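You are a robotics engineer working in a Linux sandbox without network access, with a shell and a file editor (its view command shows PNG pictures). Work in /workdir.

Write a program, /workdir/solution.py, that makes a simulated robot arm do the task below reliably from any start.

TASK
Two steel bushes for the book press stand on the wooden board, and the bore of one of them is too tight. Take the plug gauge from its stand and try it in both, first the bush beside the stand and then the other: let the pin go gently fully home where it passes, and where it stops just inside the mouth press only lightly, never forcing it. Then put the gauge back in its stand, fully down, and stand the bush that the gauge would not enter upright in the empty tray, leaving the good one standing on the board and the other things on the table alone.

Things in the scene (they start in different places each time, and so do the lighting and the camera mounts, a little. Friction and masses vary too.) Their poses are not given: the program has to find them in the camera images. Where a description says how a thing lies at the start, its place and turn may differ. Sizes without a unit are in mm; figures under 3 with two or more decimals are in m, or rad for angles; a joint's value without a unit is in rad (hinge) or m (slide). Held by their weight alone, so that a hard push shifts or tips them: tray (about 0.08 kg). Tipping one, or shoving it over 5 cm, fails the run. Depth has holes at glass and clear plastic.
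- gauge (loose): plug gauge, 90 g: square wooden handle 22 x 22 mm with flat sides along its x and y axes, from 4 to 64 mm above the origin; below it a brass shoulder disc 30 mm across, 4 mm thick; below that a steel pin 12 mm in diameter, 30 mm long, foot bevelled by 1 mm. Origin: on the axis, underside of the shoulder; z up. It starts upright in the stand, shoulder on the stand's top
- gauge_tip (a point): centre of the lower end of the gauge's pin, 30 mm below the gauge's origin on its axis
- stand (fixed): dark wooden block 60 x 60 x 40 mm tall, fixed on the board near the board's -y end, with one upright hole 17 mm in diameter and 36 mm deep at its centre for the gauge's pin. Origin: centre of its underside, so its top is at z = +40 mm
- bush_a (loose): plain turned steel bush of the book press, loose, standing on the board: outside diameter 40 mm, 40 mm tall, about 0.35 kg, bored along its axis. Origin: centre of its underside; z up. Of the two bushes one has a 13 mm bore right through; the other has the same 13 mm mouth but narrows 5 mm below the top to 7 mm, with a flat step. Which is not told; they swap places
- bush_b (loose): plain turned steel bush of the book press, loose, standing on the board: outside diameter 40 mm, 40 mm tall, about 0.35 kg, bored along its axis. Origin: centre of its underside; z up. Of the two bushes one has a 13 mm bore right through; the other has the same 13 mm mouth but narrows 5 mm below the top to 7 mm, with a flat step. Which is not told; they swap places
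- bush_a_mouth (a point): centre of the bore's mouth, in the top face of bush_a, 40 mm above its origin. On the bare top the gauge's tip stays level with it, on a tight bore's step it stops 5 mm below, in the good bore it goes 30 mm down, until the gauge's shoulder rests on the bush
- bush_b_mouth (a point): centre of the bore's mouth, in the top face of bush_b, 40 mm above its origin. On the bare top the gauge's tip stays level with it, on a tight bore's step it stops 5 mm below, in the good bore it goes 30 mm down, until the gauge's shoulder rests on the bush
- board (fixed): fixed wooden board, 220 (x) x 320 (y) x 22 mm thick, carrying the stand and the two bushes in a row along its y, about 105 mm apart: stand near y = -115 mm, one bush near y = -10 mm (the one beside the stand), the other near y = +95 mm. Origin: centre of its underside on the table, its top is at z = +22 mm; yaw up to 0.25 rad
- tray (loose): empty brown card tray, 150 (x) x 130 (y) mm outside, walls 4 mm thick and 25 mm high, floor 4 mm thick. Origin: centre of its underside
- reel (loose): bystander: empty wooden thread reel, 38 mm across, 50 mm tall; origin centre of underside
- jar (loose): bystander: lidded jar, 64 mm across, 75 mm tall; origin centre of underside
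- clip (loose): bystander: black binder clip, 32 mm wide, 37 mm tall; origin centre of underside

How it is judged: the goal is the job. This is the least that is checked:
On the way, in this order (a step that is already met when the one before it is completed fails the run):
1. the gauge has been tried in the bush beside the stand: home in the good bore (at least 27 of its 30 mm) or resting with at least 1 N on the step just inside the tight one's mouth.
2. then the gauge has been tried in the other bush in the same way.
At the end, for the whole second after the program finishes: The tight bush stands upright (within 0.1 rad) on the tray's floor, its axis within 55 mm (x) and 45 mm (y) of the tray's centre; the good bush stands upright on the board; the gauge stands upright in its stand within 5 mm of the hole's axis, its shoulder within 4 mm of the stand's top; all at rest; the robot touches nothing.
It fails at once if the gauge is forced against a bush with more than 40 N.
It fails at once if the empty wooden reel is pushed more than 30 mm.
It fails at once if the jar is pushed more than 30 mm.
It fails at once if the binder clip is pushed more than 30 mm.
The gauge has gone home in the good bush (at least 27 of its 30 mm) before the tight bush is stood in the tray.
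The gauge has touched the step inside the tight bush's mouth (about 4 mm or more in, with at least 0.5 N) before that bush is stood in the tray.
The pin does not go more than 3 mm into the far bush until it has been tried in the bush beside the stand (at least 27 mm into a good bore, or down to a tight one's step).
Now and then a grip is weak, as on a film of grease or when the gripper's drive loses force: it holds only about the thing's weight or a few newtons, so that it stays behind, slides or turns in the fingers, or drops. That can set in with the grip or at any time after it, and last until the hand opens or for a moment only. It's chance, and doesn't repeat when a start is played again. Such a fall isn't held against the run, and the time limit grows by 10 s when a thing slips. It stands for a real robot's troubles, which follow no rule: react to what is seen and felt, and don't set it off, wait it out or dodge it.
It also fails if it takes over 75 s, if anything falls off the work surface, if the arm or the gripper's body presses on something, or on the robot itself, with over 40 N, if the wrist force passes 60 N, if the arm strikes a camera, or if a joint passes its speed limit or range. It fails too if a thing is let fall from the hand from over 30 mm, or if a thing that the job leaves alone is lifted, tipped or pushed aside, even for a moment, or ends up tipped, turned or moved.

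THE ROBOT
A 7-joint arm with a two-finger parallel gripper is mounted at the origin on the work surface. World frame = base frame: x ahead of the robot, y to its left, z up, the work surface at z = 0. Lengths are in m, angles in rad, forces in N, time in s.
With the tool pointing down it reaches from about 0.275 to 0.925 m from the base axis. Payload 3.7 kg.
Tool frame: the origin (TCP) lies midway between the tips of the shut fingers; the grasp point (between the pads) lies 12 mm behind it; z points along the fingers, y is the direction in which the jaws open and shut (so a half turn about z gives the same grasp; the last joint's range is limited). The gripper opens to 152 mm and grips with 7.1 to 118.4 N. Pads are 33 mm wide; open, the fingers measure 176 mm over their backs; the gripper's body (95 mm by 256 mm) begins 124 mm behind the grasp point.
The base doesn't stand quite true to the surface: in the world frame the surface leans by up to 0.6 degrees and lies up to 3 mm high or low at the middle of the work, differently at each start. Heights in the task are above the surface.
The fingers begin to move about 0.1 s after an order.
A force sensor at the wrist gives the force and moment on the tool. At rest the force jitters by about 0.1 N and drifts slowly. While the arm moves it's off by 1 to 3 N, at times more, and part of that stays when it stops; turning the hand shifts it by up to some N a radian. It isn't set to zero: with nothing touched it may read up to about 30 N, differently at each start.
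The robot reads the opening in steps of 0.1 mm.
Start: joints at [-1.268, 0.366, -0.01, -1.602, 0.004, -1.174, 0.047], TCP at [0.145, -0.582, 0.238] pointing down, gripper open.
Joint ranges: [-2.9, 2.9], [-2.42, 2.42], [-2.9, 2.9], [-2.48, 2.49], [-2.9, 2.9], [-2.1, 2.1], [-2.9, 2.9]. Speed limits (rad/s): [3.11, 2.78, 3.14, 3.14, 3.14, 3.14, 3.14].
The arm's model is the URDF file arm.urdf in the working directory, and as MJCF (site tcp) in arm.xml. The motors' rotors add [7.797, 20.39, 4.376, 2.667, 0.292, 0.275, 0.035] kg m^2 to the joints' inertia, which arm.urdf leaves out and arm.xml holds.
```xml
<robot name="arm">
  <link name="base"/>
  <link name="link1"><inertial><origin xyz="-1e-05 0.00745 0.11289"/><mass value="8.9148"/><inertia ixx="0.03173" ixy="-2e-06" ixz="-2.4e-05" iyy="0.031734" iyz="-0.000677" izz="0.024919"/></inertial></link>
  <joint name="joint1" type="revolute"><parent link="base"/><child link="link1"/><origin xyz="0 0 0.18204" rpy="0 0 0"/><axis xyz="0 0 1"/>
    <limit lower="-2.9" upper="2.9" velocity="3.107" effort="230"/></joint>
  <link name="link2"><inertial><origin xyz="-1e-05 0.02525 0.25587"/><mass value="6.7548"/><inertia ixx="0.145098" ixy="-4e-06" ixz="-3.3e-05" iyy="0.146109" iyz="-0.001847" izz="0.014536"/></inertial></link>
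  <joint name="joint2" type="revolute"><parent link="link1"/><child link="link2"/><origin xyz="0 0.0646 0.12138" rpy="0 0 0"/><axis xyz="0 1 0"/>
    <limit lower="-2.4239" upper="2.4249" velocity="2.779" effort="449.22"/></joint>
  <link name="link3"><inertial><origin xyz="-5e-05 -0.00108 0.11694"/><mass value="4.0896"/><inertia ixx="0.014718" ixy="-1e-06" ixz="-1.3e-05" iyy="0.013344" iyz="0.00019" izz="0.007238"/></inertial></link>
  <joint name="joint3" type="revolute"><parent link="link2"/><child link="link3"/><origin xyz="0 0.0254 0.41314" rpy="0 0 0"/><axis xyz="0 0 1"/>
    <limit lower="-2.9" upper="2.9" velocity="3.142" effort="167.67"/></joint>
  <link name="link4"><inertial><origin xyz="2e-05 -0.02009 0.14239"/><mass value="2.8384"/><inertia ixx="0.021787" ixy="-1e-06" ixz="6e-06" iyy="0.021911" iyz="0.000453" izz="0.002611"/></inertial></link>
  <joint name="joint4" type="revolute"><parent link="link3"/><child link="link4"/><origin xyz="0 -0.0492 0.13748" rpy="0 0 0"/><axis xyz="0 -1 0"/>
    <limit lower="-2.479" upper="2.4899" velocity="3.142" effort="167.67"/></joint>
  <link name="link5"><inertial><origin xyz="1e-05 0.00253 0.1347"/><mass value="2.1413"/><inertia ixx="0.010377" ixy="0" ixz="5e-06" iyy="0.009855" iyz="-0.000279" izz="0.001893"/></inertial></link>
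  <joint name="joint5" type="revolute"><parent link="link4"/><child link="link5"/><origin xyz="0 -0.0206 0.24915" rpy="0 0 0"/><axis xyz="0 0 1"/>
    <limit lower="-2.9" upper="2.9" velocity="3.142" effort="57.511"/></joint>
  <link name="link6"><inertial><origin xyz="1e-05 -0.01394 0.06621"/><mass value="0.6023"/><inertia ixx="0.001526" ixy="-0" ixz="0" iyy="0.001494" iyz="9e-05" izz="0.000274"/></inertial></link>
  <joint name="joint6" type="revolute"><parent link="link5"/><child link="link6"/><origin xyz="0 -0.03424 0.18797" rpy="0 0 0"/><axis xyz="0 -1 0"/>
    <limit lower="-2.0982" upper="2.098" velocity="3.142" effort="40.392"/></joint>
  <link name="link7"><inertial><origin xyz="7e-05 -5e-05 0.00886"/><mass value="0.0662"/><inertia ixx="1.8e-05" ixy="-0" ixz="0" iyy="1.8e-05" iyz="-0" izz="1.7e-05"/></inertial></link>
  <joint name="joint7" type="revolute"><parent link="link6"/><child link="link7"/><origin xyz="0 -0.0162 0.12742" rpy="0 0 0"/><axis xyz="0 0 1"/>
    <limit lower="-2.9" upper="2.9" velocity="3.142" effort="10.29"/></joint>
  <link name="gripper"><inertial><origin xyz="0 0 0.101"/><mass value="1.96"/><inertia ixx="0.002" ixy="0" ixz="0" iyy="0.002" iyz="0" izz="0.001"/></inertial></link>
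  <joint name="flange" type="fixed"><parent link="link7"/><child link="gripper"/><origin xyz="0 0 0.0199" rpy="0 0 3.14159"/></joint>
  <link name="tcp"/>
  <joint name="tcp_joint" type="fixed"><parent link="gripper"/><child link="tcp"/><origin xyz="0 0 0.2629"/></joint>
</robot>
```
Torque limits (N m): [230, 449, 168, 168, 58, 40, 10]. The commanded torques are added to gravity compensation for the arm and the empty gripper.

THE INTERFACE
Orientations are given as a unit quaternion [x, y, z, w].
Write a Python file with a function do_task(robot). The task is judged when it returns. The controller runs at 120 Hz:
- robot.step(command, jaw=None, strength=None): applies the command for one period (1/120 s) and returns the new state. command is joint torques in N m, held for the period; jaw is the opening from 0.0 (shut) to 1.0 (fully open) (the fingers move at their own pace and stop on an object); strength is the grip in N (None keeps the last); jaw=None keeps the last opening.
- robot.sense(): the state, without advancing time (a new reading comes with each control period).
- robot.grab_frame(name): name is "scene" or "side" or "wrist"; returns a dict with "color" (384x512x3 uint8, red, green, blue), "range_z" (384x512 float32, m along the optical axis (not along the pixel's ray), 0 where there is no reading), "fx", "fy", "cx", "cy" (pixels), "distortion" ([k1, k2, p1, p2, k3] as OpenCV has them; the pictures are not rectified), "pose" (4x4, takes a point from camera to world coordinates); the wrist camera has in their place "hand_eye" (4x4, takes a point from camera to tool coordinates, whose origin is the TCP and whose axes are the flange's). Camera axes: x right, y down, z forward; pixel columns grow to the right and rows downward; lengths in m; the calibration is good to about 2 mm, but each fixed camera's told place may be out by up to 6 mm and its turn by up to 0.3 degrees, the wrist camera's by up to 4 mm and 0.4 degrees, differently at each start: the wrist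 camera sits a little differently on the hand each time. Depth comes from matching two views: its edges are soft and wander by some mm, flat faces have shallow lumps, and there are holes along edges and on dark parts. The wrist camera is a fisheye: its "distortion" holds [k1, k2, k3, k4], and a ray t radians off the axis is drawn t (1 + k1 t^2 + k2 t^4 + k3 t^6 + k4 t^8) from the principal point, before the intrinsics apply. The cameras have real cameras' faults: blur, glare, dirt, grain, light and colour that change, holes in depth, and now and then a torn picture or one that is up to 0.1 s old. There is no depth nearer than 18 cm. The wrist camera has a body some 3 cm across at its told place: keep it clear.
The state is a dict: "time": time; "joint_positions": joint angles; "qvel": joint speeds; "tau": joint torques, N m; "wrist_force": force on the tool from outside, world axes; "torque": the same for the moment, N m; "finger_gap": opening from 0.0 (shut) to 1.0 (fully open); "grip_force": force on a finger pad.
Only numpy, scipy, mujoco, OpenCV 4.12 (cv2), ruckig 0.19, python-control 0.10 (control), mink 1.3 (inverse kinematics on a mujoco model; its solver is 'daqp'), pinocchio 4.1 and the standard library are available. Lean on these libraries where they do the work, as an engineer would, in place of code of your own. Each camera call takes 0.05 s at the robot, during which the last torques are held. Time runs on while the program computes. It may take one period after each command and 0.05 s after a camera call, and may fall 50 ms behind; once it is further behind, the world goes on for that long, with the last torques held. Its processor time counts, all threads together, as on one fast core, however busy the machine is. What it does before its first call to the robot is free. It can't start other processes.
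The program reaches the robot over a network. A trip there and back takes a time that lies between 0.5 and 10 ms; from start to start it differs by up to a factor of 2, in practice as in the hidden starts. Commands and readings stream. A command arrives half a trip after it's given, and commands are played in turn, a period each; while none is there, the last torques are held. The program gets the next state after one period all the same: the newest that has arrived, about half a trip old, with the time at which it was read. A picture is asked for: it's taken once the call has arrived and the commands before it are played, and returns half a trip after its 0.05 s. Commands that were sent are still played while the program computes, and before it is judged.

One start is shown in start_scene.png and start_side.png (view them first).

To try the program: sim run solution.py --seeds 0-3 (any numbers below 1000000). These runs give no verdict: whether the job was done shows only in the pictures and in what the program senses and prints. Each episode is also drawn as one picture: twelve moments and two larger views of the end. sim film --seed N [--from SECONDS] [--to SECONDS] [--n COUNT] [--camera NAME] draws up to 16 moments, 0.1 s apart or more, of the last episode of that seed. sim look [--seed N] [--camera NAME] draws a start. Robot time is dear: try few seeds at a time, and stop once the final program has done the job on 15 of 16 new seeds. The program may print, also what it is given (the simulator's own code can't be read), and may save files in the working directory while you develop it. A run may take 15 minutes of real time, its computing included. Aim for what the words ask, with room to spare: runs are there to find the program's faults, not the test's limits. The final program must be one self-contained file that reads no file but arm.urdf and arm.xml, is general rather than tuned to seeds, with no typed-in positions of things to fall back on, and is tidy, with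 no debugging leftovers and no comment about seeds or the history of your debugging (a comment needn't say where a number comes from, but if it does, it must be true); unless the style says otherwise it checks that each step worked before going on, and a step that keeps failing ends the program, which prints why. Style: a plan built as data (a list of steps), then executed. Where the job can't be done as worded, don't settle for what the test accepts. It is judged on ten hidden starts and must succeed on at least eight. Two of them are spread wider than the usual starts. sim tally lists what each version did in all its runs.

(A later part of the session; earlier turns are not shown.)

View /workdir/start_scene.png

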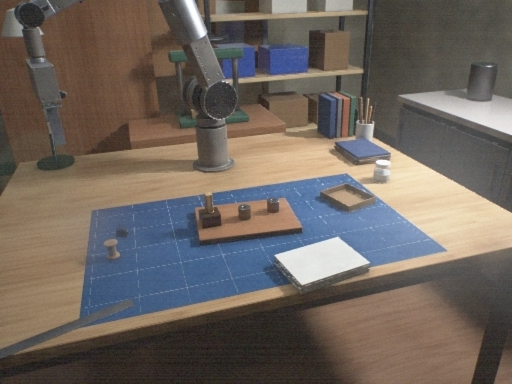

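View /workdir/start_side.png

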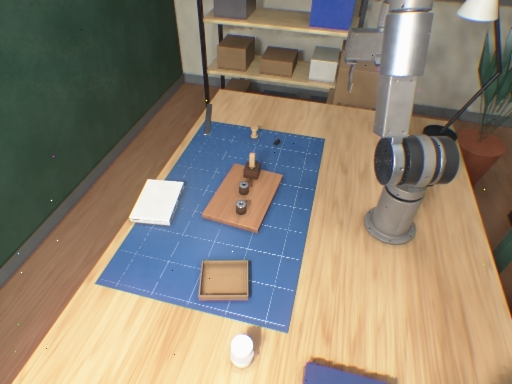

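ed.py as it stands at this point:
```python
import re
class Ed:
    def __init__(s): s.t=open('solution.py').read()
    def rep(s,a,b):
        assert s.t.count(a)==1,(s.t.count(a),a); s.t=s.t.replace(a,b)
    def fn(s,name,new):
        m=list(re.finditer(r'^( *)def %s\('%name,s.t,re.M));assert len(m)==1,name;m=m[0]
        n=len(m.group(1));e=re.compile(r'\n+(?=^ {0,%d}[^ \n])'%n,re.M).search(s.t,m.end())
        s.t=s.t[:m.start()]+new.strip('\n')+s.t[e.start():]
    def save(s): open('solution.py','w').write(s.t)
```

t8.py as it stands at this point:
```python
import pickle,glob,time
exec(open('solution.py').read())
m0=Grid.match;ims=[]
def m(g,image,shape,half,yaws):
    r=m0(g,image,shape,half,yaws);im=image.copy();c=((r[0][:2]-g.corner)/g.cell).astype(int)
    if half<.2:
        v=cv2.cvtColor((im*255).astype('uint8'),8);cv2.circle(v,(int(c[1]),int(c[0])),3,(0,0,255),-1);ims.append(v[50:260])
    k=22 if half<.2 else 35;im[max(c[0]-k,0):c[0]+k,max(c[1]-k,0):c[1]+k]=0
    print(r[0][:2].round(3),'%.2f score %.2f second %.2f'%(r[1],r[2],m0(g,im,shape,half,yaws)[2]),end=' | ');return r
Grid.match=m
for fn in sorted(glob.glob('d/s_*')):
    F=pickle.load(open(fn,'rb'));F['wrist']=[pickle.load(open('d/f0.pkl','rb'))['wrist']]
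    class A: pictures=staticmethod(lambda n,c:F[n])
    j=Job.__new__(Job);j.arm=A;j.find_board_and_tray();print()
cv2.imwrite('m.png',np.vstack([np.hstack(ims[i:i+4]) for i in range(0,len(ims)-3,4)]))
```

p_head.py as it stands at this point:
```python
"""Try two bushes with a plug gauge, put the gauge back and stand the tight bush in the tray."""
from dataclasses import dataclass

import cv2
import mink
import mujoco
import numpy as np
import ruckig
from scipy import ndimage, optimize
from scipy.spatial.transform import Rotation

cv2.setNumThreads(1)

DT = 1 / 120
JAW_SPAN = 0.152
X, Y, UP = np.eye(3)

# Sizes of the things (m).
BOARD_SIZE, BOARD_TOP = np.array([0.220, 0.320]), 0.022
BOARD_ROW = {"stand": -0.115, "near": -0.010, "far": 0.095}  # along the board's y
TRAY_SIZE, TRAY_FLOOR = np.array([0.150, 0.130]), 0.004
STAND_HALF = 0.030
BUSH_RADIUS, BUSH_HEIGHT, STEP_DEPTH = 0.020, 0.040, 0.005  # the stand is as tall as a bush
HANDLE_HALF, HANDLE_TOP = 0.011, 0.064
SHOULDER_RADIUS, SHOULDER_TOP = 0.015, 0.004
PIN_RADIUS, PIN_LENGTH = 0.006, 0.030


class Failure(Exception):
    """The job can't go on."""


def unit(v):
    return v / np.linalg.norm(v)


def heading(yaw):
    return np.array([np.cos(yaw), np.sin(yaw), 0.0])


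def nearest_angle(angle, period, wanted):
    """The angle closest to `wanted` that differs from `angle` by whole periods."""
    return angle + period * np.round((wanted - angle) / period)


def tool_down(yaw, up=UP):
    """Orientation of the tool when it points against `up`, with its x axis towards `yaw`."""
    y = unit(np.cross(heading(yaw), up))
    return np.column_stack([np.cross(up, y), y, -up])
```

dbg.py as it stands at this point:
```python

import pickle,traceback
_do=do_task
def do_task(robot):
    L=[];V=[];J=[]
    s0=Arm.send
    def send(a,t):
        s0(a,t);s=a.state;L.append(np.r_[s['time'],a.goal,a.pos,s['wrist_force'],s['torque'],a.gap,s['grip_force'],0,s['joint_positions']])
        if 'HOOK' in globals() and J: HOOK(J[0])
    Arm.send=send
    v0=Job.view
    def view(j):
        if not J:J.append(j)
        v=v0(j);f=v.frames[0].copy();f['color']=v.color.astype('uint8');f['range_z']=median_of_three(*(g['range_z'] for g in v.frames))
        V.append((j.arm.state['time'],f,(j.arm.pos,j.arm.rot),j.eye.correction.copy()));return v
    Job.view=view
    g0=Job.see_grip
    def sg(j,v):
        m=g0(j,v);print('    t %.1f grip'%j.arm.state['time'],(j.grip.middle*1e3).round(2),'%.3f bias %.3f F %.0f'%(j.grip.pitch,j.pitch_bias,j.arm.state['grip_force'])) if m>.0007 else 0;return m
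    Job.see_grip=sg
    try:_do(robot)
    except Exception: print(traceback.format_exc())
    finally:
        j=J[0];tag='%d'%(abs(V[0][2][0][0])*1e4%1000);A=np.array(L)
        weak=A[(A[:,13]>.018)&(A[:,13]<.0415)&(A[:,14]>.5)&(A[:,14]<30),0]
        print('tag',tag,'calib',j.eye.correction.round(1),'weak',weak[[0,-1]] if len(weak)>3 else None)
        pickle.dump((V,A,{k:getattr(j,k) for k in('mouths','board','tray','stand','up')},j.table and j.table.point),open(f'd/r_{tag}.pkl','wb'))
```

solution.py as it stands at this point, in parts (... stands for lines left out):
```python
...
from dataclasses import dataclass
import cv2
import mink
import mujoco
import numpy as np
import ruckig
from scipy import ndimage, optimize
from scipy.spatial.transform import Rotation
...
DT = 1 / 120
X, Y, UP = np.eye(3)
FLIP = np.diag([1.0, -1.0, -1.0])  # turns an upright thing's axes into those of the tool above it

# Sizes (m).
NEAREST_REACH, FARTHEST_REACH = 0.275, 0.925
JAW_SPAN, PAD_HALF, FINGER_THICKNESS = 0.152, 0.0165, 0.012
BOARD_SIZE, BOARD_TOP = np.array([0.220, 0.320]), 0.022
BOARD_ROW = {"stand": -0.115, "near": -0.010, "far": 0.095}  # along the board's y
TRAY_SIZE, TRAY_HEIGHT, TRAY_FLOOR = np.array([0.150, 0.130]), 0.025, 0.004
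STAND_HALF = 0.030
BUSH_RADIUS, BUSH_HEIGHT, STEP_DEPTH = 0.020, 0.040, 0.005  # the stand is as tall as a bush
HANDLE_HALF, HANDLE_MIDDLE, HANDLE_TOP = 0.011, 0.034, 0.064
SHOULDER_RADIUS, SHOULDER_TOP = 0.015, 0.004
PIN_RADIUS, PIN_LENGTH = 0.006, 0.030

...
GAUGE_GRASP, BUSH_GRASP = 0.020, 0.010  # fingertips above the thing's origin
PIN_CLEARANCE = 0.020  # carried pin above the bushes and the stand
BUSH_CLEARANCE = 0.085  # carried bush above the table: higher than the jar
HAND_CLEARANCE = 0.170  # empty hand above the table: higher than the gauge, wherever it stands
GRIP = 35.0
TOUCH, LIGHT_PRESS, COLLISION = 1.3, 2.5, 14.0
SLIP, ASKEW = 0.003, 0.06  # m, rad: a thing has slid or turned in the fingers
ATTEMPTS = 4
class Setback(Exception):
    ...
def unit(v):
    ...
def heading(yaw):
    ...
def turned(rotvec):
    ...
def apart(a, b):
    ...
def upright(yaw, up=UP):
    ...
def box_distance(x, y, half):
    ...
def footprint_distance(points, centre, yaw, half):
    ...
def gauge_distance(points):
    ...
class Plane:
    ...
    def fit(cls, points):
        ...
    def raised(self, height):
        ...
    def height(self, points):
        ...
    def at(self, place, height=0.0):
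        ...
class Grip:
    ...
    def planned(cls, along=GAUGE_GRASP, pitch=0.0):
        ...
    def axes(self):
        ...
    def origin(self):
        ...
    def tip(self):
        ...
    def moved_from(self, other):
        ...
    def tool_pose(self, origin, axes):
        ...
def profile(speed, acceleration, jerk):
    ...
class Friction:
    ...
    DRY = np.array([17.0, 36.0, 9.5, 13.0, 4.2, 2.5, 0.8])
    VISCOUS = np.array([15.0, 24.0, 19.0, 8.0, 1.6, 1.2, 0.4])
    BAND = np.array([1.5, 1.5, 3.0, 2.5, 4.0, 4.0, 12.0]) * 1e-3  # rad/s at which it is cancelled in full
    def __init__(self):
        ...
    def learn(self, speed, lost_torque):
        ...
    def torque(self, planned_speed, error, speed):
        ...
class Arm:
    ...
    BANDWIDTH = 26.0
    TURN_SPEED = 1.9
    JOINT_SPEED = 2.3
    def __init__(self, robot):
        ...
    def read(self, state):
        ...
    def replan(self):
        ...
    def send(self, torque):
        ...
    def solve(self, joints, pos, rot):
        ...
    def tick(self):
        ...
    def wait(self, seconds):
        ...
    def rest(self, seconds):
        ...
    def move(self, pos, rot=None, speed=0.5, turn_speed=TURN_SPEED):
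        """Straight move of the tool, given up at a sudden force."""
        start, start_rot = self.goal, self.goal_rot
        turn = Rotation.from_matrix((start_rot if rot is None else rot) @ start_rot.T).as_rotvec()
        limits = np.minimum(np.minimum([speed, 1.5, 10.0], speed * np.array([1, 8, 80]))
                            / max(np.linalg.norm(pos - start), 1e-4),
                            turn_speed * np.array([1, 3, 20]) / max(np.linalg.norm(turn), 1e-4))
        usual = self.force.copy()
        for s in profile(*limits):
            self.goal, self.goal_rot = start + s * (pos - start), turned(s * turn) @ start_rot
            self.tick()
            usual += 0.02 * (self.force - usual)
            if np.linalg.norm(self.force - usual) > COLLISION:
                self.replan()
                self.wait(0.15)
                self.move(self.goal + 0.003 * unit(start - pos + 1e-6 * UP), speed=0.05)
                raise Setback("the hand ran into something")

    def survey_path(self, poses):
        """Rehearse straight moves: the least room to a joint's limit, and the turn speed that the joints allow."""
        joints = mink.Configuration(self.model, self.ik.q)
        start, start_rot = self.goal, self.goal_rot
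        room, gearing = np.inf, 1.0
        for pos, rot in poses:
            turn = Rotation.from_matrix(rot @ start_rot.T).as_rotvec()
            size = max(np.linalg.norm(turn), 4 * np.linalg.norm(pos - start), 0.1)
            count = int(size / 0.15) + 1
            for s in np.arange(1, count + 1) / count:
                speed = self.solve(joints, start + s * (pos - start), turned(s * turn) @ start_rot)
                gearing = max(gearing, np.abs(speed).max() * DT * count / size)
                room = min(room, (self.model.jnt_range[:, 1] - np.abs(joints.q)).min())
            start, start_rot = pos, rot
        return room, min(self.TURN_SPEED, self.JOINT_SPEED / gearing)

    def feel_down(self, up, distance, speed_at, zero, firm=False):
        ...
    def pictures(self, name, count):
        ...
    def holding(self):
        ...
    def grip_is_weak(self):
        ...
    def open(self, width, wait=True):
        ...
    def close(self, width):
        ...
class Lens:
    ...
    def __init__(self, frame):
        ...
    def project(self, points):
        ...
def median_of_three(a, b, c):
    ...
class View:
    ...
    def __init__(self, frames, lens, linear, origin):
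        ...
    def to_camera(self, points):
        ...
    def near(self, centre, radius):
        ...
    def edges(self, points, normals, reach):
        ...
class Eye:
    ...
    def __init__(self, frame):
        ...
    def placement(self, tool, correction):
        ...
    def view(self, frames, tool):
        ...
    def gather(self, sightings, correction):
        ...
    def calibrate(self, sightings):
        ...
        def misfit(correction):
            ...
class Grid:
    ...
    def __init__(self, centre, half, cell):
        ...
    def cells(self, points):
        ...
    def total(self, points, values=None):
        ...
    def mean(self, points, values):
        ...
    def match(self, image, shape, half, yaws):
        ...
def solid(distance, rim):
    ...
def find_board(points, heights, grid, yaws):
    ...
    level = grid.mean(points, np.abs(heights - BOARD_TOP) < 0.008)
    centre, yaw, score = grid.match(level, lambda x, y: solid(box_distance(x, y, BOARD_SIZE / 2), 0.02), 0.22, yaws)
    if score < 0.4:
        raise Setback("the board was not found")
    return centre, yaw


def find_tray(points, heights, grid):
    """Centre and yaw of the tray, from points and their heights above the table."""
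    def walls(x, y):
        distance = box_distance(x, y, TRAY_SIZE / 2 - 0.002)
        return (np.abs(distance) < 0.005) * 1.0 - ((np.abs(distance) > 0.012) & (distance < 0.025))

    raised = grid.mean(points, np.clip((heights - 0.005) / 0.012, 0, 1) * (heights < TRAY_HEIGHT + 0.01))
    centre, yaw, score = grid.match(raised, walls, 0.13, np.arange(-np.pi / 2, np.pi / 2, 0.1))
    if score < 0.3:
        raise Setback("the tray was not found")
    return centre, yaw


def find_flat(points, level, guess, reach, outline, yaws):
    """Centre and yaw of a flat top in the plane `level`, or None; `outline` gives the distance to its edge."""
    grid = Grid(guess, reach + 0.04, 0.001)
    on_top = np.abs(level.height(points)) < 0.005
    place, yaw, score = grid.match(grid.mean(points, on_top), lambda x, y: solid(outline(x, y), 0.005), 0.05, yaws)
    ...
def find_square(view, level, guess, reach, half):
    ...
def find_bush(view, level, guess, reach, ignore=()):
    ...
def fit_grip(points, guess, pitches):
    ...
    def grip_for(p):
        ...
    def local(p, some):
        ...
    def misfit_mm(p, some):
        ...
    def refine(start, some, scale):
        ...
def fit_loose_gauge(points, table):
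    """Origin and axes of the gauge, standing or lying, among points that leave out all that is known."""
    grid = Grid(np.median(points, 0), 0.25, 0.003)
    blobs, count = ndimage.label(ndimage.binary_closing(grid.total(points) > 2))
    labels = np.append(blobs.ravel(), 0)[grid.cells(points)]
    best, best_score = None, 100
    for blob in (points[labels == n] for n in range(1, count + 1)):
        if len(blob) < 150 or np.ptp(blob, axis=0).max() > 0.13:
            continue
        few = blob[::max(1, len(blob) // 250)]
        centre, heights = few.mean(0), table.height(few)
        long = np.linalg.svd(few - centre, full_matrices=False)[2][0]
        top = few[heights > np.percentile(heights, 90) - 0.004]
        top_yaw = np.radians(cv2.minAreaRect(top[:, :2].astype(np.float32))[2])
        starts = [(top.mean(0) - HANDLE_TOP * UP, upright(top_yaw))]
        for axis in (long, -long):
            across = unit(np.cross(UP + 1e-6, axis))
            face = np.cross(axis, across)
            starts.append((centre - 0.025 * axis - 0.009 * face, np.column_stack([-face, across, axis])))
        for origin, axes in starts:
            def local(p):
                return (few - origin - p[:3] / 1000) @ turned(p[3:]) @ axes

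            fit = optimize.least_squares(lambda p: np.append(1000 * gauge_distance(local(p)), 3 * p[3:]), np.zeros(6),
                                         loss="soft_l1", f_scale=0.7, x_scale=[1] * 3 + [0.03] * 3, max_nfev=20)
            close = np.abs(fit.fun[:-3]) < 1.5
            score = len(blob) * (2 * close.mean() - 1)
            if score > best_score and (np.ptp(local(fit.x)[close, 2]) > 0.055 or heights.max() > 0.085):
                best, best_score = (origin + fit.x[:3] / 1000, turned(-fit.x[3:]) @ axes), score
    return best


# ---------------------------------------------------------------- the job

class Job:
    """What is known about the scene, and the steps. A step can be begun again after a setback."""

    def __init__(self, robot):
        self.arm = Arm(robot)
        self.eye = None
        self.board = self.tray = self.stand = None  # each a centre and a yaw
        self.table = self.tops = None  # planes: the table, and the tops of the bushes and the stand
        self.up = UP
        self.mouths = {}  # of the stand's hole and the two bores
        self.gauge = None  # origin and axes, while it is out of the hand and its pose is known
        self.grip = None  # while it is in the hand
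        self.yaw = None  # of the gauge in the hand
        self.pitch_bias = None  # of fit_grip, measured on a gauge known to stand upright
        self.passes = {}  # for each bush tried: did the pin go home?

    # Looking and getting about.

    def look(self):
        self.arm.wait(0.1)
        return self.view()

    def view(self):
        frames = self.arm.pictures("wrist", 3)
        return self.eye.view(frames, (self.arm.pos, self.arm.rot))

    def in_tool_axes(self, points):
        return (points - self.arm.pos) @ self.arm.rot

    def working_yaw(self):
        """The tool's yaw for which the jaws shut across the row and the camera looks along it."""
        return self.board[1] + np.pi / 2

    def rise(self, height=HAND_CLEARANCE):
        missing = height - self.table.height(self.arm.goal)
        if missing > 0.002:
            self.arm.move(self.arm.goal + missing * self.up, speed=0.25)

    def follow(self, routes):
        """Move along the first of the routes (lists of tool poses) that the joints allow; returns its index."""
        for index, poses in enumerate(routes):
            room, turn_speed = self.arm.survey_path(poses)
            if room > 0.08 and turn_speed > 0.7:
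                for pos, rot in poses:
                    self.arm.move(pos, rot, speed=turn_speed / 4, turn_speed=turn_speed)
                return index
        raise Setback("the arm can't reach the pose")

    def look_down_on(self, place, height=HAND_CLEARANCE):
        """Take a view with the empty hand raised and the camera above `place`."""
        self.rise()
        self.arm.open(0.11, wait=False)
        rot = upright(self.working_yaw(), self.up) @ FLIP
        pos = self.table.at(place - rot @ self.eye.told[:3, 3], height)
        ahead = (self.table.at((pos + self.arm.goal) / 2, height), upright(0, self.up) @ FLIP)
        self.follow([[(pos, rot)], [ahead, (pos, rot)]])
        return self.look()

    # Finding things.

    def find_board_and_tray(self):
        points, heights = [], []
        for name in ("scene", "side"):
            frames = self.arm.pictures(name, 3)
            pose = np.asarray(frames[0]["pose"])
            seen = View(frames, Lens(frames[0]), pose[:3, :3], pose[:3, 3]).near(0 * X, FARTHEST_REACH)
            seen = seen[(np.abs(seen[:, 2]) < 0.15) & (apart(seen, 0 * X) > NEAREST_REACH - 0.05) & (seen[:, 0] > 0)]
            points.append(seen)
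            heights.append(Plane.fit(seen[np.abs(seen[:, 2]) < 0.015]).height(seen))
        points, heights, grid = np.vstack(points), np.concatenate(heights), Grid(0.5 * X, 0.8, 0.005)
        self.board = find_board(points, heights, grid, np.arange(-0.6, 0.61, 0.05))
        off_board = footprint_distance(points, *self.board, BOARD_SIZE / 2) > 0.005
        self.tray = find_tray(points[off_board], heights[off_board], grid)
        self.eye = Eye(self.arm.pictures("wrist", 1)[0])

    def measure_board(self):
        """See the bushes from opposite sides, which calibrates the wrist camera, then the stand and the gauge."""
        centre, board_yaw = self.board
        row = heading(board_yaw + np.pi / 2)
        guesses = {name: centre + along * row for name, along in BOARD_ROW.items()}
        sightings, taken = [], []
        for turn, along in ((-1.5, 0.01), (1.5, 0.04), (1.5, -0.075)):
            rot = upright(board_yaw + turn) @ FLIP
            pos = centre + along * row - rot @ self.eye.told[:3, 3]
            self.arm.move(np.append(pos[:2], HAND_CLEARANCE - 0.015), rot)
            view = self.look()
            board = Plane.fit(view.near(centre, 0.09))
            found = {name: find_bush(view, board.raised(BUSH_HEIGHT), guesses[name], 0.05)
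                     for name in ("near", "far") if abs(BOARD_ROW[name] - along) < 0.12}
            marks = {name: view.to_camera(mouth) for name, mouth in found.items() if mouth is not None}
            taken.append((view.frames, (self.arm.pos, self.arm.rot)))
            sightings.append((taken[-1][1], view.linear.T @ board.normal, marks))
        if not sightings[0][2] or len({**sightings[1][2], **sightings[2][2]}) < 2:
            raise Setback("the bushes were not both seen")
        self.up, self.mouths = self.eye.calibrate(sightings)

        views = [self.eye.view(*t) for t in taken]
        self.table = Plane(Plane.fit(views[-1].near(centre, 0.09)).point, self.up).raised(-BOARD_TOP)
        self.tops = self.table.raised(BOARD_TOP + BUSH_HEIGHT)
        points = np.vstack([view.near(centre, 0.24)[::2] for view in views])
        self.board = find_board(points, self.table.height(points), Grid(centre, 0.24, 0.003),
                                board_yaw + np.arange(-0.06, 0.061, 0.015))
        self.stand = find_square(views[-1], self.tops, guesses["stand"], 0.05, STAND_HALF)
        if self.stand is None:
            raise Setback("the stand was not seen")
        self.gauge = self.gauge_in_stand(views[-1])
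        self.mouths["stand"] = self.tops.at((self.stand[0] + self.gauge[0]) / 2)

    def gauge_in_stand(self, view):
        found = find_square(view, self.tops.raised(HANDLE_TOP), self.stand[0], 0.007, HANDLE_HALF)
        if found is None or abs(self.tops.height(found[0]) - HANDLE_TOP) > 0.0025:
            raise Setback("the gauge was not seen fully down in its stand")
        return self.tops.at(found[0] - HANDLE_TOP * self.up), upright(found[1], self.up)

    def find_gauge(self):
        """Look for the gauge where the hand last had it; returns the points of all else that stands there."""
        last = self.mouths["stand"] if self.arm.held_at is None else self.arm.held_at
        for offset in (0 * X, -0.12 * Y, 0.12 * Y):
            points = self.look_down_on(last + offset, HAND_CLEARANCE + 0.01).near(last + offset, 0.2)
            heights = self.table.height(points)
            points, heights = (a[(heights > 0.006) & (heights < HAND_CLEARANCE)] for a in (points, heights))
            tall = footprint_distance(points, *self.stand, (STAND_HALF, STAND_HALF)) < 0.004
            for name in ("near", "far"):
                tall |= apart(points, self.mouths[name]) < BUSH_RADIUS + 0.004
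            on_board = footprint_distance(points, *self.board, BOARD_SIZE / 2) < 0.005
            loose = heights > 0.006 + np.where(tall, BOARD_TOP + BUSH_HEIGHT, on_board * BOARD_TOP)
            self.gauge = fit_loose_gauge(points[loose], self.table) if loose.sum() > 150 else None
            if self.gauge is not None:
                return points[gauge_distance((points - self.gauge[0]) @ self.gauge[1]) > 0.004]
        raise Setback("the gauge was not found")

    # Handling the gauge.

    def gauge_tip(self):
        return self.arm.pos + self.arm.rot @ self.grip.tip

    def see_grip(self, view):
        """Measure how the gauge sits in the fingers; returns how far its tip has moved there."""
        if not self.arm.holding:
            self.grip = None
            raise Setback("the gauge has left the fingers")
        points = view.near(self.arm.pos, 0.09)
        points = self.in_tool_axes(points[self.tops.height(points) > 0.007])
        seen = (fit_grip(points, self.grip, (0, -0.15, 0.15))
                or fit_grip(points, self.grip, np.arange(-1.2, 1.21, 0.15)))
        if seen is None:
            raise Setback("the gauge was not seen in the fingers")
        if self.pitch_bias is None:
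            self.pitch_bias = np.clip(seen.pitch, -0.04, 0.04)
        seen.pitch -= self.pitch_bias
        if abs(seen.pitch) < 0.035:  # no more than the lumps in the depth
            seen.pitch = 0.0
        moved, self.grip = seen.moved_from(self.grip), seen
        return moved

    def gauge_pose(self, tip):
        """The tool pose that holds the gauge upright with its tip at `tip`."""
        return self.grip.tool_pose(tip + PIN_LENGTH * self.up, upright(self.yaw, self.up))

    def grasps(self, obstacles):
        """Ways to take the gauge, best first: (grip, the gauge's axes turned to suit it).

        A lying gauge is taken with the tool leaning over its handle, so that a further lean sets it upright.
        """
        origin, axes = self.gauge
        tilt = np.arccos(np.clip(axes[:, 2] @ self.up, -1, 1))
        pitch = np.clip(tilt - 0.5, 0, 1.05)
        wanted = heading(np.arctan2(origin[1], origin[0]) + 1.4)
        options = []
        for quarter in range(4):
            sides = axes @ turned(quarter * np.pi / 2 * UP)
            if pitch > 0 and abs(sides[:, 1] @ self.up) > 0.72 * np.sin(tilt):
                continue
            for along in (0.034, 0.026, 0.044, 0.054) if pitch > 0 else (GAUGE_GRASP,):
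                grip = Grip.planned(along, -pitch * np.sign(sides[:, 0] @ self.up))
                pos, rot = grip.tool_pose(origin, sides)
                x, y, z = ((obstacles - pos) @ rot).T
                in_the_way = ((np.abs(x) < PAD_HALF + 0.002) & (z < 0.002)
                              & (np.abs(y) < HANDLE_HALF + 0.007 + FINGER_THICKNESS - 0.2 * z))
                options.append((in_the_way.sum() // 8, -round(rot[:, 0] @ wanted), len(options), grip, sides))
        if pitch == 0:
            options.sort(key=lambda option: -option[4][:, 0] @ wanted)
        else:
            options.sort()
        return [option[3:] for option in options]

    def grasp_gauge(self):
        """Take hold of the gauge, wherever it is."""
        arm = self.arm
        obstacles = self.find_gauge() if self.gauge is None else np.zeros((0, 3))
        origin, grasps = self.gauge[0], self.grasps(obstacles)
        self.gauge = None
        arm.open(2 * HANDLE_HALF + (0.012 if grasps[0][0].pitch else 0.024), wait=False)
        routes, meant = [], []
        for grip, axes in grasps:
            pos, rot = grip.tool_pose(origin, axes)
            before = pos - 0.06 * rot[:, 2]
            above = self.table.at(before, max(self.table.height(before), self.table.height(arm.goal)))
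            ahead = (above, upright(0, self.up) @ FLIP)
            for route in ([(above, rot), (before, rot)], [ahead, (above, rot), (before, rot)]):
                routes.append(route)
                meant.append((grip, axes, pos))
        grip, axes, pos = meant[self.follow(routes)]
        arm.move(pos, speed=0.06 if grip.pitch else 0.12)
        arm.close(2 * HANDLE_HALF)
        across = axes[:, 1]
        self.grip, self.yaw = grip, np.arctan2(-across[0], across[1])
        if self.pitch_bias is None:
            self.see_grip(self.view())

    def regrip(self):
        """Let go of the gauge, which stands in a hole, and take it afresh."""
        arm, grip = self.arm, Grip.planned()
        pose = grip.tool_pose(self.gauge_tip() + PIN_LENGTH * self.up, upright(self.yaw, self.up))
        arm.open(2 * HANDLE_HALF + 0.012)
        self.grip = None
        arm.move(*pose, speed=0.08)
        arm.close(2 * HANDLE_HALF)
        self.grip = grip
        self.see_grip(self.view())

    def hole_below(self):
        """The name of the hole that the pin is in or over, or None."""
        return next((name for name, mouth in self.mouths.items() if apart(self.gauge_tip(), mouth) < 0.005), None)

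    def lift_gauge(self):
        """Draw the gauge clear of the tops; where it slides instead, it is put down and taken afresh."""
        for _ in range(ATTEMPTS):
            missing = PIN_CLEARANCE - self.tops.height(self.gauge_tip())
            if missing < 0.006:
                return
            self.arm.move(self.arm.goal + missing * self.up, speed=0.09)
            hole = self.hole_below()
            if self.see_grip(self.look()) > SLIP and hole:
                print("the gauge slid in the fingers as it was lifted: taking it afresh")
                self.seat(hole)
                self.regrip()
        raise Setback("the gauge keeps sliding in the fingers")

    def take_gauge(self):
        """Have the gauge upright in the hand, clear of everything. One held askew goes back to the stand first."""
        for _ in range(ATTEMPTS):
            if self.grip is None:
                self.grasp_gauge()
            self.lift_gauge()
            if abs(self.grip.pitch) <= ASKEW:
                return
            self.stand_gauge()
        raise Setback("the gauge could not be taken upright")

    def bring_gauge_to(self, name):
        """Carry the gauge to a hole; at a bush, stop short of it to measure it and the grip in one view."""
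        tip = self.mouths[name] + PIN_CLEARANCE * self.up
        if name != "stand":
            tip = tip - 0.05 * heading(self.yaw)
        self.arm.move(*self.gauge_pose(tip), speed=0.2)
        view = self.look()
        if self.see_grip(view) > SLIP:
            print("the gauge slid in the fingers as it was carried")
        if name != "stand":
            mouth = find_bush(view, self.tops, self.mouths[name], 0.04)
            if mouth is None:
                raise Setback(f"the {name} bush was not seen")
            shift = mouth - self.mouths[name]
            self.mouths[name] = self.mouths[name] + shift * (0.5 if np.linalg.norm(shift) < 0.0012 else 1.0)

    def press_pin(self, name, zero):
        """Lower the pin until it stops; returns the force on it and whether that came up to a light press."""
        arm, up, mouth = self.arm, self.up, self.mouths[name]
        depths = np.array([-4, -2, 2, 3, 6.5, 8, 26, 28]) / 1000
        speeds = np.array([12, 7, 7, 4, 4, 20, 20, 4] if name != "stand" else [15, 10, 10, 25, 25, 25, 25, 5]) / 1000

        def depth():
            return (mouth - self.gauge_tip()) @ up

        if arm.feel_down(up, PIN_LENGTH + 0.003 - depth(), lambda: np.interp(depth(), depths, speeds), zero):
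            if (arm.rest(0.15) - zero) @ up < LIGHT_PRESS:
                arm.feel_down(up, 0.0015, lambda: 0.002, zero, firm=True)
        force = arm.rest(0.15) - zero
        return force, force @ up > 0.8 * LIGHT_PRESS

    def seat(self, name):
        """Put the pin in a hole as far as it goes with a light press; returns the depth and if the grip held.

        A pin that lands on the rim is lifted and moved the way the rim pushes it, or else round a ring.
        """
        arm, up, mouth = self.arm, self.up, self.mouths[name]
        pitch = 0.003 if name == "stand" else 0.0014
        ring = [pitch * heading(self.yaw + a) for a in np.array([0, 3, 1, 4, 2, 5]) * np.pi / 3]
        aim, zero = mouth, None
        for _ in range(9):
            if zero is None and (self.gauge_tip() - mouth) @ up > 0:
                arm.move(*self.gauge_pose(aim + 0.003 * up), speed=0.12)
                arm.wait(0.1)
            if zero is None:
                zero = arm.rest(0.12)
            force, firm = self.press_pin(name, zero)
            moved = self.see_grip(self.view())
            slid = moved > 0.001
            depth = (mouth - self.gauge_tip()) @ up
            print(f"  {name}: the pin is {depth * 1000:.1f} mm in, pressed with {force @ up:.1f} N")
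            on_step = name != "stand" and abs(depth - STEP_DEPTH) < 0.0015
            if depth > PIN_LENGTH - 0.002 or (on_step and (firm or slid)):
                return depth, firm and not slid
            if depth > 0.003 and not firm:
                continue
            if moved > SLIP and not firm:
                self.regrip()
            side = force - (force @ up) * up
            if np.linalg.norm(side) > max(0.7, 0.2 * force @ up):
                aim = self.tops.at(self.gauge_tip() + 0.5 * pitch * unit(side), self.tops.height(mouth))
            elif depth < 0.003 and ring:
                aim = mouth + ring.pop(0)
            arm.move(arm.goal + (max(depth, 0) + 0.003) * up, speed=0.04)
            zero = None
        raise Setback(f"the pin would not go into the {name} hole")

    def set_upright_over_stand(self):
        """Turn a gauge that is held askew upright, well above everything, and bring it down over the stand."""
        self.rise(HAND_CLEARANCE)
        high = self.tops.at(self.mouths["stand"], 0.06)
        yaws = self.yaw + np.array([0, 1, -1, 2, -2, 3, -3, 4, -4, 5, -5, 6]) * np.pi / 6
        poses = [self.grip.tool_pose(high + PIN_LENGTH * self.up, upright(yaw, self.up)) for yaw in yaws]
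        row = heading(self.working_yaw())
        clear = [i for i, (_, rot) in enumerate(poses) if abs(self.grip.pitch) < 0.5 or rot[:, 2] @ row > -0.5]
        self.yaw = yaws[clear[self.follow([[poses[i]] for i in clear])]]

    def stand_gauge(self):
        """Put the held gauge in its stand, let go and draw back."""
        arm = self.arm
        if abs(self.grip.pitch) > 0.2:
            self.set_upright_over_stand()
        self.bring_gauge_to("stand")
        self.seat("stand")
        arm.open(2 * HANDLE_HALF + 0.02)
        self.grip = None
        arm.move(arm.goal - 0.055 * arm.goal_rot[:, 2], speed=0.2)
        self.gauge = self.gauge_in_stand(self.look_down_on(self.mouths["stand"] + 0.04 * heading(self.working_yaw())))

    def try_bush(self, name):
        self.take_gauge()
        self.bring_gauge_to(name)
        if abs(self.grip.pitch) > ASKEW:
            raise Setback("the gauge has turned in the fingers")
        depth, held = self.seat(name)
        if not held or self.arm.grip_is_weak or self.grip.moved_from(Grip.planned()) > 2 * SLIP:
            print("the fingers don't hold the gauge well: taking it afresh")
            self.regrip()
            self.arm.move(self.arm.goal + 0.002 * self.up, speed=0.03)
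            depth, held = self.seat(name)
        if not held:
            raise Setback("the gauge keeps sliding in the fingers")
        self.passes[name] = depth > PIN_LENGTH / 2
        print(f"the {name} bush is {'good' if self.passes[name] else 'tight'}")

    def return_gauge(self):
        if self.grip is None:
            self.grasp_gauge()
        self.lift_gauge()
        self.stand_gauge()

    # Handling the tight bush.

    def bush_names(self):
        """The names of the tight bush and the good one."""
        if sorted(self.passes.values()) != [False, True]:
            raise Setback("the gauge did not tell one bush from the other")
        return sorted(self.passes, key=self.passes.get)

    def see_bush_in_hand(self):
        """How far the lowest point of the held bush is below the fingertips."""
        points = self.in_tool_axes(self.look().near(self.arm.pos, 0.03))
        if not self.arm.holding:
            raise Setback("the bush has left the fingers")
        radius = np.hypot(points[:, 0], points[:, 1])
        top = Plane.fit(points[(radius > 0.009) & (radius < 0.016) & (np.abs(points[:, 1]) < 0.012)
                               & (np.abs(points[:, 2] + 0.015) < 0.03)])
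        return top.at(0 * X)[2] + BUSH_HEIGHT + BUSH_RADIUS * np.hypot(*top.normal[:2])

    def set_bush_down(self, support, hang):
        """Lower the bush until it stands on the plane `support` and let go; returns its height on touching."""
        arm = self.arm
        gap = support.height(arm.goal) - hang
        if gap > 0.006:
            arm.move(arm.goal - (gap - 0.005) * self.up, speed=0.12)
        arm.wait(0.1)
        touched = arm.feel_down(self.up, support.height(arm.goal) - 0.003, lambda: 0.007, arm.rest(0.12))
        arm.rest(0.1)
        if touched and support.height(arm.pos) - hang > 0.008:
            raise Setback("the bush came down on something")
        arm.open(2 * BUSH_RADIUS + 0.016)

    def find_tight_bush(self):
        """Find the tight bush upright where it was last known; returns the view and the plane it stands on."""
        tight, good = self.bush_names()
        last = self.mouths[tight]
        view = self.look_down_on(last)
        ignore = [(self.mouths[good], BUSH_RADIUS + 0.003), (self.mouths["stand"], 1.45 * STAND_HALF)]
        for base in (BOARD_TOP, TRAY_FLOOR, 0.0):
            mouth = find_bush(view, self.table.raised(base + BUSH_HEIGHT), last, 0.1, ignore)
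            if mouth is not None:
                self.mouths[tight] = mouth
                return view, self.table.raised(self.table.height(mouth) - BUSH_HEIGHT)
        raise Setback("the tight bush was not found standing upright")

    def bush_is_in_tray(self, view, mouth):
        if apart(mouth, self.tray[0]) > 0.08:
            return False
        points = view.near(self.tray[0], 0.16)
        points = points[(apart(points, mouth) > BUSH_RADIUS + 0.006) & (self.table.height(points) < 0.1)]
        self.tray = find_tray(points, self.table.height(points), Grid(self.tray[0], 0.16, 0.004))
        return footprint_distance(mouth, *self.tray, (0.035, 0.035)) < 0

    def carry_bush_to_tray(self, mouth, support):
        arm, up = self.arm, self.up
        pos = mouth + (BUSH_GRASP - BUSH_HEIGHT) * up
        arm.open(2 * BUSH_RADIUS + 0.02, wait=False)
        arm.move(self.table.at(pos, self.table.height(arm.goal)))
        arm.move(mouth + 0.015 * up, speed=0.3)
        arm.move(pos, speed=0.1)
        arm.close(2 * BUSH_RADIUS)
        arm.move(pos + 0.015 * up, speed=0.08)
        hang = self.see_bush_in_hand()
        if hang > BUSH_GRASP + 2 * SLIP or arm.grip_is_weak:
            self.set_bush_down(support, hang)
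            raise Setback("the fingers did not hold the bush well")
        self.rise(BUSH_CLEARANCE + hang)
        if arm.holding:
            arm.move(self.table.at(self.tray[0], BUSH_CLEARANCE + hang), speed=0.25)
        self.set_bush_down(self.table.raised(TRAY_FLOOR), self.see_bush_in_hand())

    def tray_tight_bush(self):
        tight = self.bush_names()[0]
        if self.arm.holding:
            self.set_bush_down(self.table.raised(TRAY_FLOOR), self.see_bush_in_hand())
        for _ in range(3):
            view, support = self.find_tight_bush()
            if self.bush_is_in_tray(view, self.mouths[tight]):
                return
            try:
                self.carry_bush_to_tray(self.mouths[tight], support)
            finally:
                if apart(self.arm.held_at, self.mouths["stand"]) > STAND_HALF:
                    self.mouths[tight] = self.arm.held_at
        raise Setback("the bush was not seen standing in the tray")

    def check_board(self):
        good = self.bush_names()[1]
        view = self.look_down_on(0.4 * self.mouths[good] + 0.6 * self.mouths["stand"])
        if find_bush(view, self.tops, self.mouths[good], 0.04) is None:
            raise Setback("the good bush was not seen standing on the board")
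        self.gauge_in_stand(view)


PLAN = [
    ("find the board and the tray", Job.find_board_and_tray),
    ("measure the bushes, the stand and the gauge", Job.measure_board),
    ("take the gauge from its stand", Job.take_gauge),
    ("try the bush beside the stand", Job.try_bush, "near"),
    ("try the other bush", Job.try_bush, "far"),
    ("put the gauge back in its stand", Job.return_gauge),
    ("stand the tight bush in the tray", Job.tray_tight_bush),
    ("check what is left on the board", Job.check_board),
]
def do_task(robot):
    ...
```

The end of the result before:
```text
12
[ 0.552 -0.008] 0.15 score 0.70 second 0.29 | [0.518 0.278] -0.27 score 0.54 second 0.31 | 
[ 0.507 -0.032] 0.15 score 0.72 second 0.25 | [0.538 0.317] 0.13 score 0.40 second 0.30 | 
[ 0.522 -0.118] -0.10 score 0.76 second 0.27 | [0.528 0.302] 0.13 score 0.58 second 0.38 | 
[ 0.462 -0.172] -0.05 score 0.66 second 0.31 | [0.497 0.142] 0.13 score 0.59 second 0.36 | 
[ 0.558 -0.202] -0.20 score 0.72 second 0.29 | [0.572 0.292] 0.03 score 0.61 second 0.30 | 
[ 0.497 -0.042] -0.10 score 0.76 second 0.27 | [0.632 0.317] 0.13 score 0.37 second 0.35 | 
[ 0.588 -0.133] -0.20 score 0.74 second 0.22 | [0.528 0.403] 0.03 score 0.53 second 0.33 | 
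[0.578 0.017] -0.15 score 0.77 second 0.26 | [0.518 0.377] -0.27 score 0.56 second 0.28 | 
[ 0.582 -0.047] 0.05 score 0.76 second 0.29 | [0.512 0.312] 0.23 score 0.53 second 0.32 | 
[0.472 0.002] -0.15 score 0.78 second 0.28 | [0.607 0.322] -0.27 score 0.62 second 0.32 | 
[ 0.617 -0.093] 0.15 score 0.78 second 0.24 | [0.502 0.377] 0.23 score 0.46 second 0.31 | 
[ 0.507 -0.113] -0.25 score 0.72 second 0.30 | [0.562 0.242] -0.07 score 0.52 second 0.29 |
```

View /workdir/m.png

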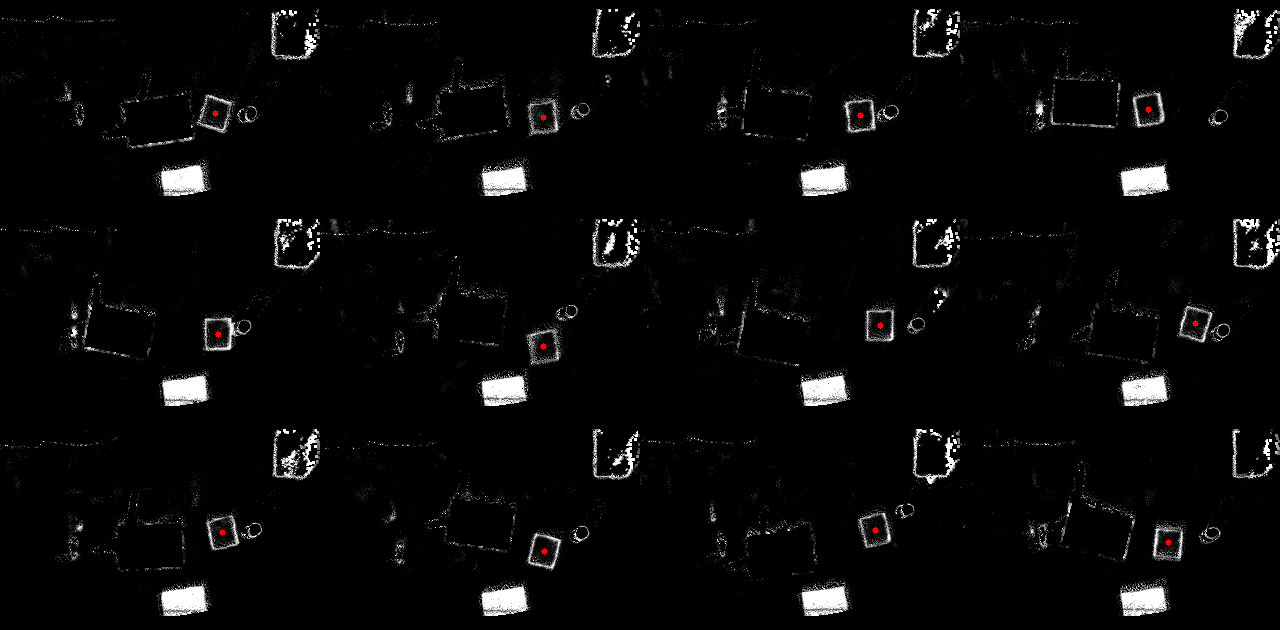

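```bash
cd /workdir; python - <<'E'
from ed import *
e=Ed()
e.fn('find_tray','''
def find_tray(points, heights, grid):
    """Centre and yaw of the tray, from points and their heights above the table."""
    def walls(x, y):
        distance = box_distance(x, y, TRAY_SIZE / 2 - 0.002)
        return (np.abs(distance) < 0.005) * 1.0 - ((distance < -0.018) | (np.abs(distance - 0.02) < 0.004))

    raised = grid.mean(points, np.clip((heights - 0.005) / 0.012, 0, 1))
    centre, yaw, score = grid.match(raised, walls, 0.13, np.arange(-np.pi / 2, np.pi / 2, 0.1))
    if score < 0.25:
        raise Setback("the tray was not found")
    return centre, yaw
''')
e.rep('TRAY_SIZE, TRAY_HEIGHT, TRAY_FLOOR = np.array([0.150, 0.130]), 0.025, 0.004','TRAY_SIZE, TRAY_FLOOR = np.array([0.150, 0.130]), 0.004')
e.save()
E
python t8.py
```

```text
[ 0.552 -0.008] 0.15 score 0.70 second 0.29 | [0.518 0.278] -0.27 score 0.55 second 0.28 | 
[ 0.507 -0.032] 0.15 score 0.72 second 0.25 | [0.538 0.317] 0.13 score 0.42 second 0.24 | 
[ 0.522 -0.118] -0.10 score 0.76 second 0.27 | [0.528 0.302] 0.13 score 0.59 second 0.22 | 
[ 0.462 -0.172] -0.05 score 0.66 second 0.31 | [0.497 0.142] 0.13 score 0.60 second 0.23 | 
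[ 0.558 -0.202] -0.20 score 0.72 second 0.29 | [0.572 0.292] 0.03 score 0.62 second 0.22 | 
[ 0.497 -0.042] -0.10 score 0.76 second 0.27 | [0.632 0.317] 0.13 score 0.39 second 0.24 | 
[ 0.588 -0.133] -0.20 score 0.74 second 0.22 | [0.528 0.403] 0.03 score 0.55 second 0.22 | 
[0.578 0.017] -0.15 score 0.77 second 0.26 | [0.518 0.377] -0.27 score 0.57 second 0.21 | 
[ 0.582 -0.047] 0.05 score 0.76 second 0.29 | [0.512 0.312] 0.23 score 0.54 second 0.24 | 
[0.472 0.002] -0.15 score 0.78 second 0.28 | [0.607 0.322] -0.27 score 0.63 second 0.22 | 
[ 0.617 -0.093] 0.15 score 0.78 second 0.24 | [0.502 0.377] 0.23 score 0.47 second 0.24 | 
[ 0.507 -0.113] -0.25 score 0.72 second 0.30 | [0.562 0.242] -0.07 score 0.54 second 0.24 |
```

```bash
cd /workdir; python - <<'E'
from ed import *
e=Ed()
e.rep('''        self.tray = find_tray(points[off_board], heights[off_board], grid)
''','''        self.overview = points[off_board], heights[off_board], grid
        self.tray = find_tray(*self.overview)
''')
e.rep('''        self.eye = None
''','''        self.eye = None
        self.overview = None  # what the fixed cameras saw around the board: points, heights and their grid
''')
e.fn('bush_is_in_tray','''
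    def see_tray(self, view):
        points = view.near(self.tray[0], 0.17)
        points = points[self.table.height(points) < 0.035]
        self.tray = find_tray(points, self.table.height(points), Grid(self.tray[0], 0.17, 0.004))

    def measure_tray(self):
        """Confirm the tray from close by; if it isn't there, the next best place in the overview is tried."""
        view = self.look_down_on(self.tray[0])
        try:
            self.see_tray(view)
        except Setback:
            points, heights, grid = self.overview
            elsewhere = apart(points, self.tray[0]) > 0.1
            self.overview = points[elsewhere], heights[elsewhere], grid
            self.tray = find_tray(*self.overview)
            raise

    def bush_is_in_tray(self, view, mouth):
        if apart(mouth, self.tray[0]) > 0.08:
            return False
        self.see_tray(view)
        return footprint_distance(mouth, *self.tray, (0.035, 0.035)) < 0
''')
e.rep('''    ("stand the tight''','''    ("measure the tray", Job.measure_tray),
    ("stand the tight''')
e.rep('''        """Straight move of the tool, given up at a sudden force."""''','''        """Straight move of the tool, given up at a sudden force or near a joint's limit."""''')
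e.rep('''            if np.linalg.norm(self.force - usual) > COLLISION:
                self.replan()
                self.wait(0.15)
                self.move(self.goal + 0.003 * unit(start - pos + 1e-6 * UP), speed=0.05)
                raise Setback("the hand ran into something")
''','''            joints, joint_speed = self.planned[-1]
            if self.room(joints + 0.1 * joint_speed) < min(0.02, self.room(joints)):
                self.brake()
                raise Setback("a joint came near its limit")
            if np.linalg.norm(self.force - usual) > COLLISION:
                self.brake()
                self.move(self.goal + 0.003 * unit(start - pos + 1e-6 * UP), speed=0.05)
                raise Setback("the hand ran into something")

    def brake(self):
        self.replan()
        self.wait(0.2)

    def room(self, joints):
        return (self.model.jnt_range[:, 1] - np.abs(joints)).min()
''')
e.rep('(self.model.jnt_range[:, 1] - np.abs(joints.q)).min())','self.room(joints.q))')
e.save()
E
sed -i 's/weak\[\[0,-1\]\] if len(weak)>3/weak[[0,-1]] if len(weak)>25/' dbg.py
cat > hook1.py <<'E'
_h={}
def HOOK(j):
    a=j.arm;t=a.state['time']
    if 't' not in _h and j.grip is not None and a.holding and WHEN(j): _h['t']=t;a.jaw=.026/JAW_SPAN;print('DROP',t)
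    if 't' in _h and 'e' not in _h and t>_h['t']+.4:_h['e']=1;a.jaw=0.
E
(cat solution.py dbg.py hook1.py; echo "WHEN=lambda j:'near' in j.passes and apart(j.arm.pos,j.mouths['near'])>.02") > dev.py; sim run dev.py --seeds 3
```

```text
seed 3: ran (20.95 s, 0.83 s of it while the program computed)
  peaks (forces smoothed over 0.04 s; joint_speed as a share of its limit): {'wrist_N': 4.23, 'joint_speed': 0.64}
  printed:
    0.7 s: done: find the board and the tray
    6.3 s: done: measure the bushes, the stand and the gauge
    9.7 s: done: take the gauge from its stand
      near: the pin is 29.8 mm in, pressed with 5.1 N
    the near bush is good
    15.3 s: done: try the bush beside the stand
    DROP 16.6333
    17.2 s: could not try the other bush: the gauge has left the fingers
    18.6 s: could not try the other bush: the arm can't reach the pose
    19.0 s: could not try the other bush: the arm can't reach the pose
    19.4 s: could not try the other bush: the arm can't reach the pose
    giving up
    tag 964 calib [ 1.6  3.1  0.6  0.4 -0.7  0.  -1.5] weak [ 8.3167 16.7333]
seed 3 drawn, picture: /workdir/pics/film_22_3.png
1 run
```

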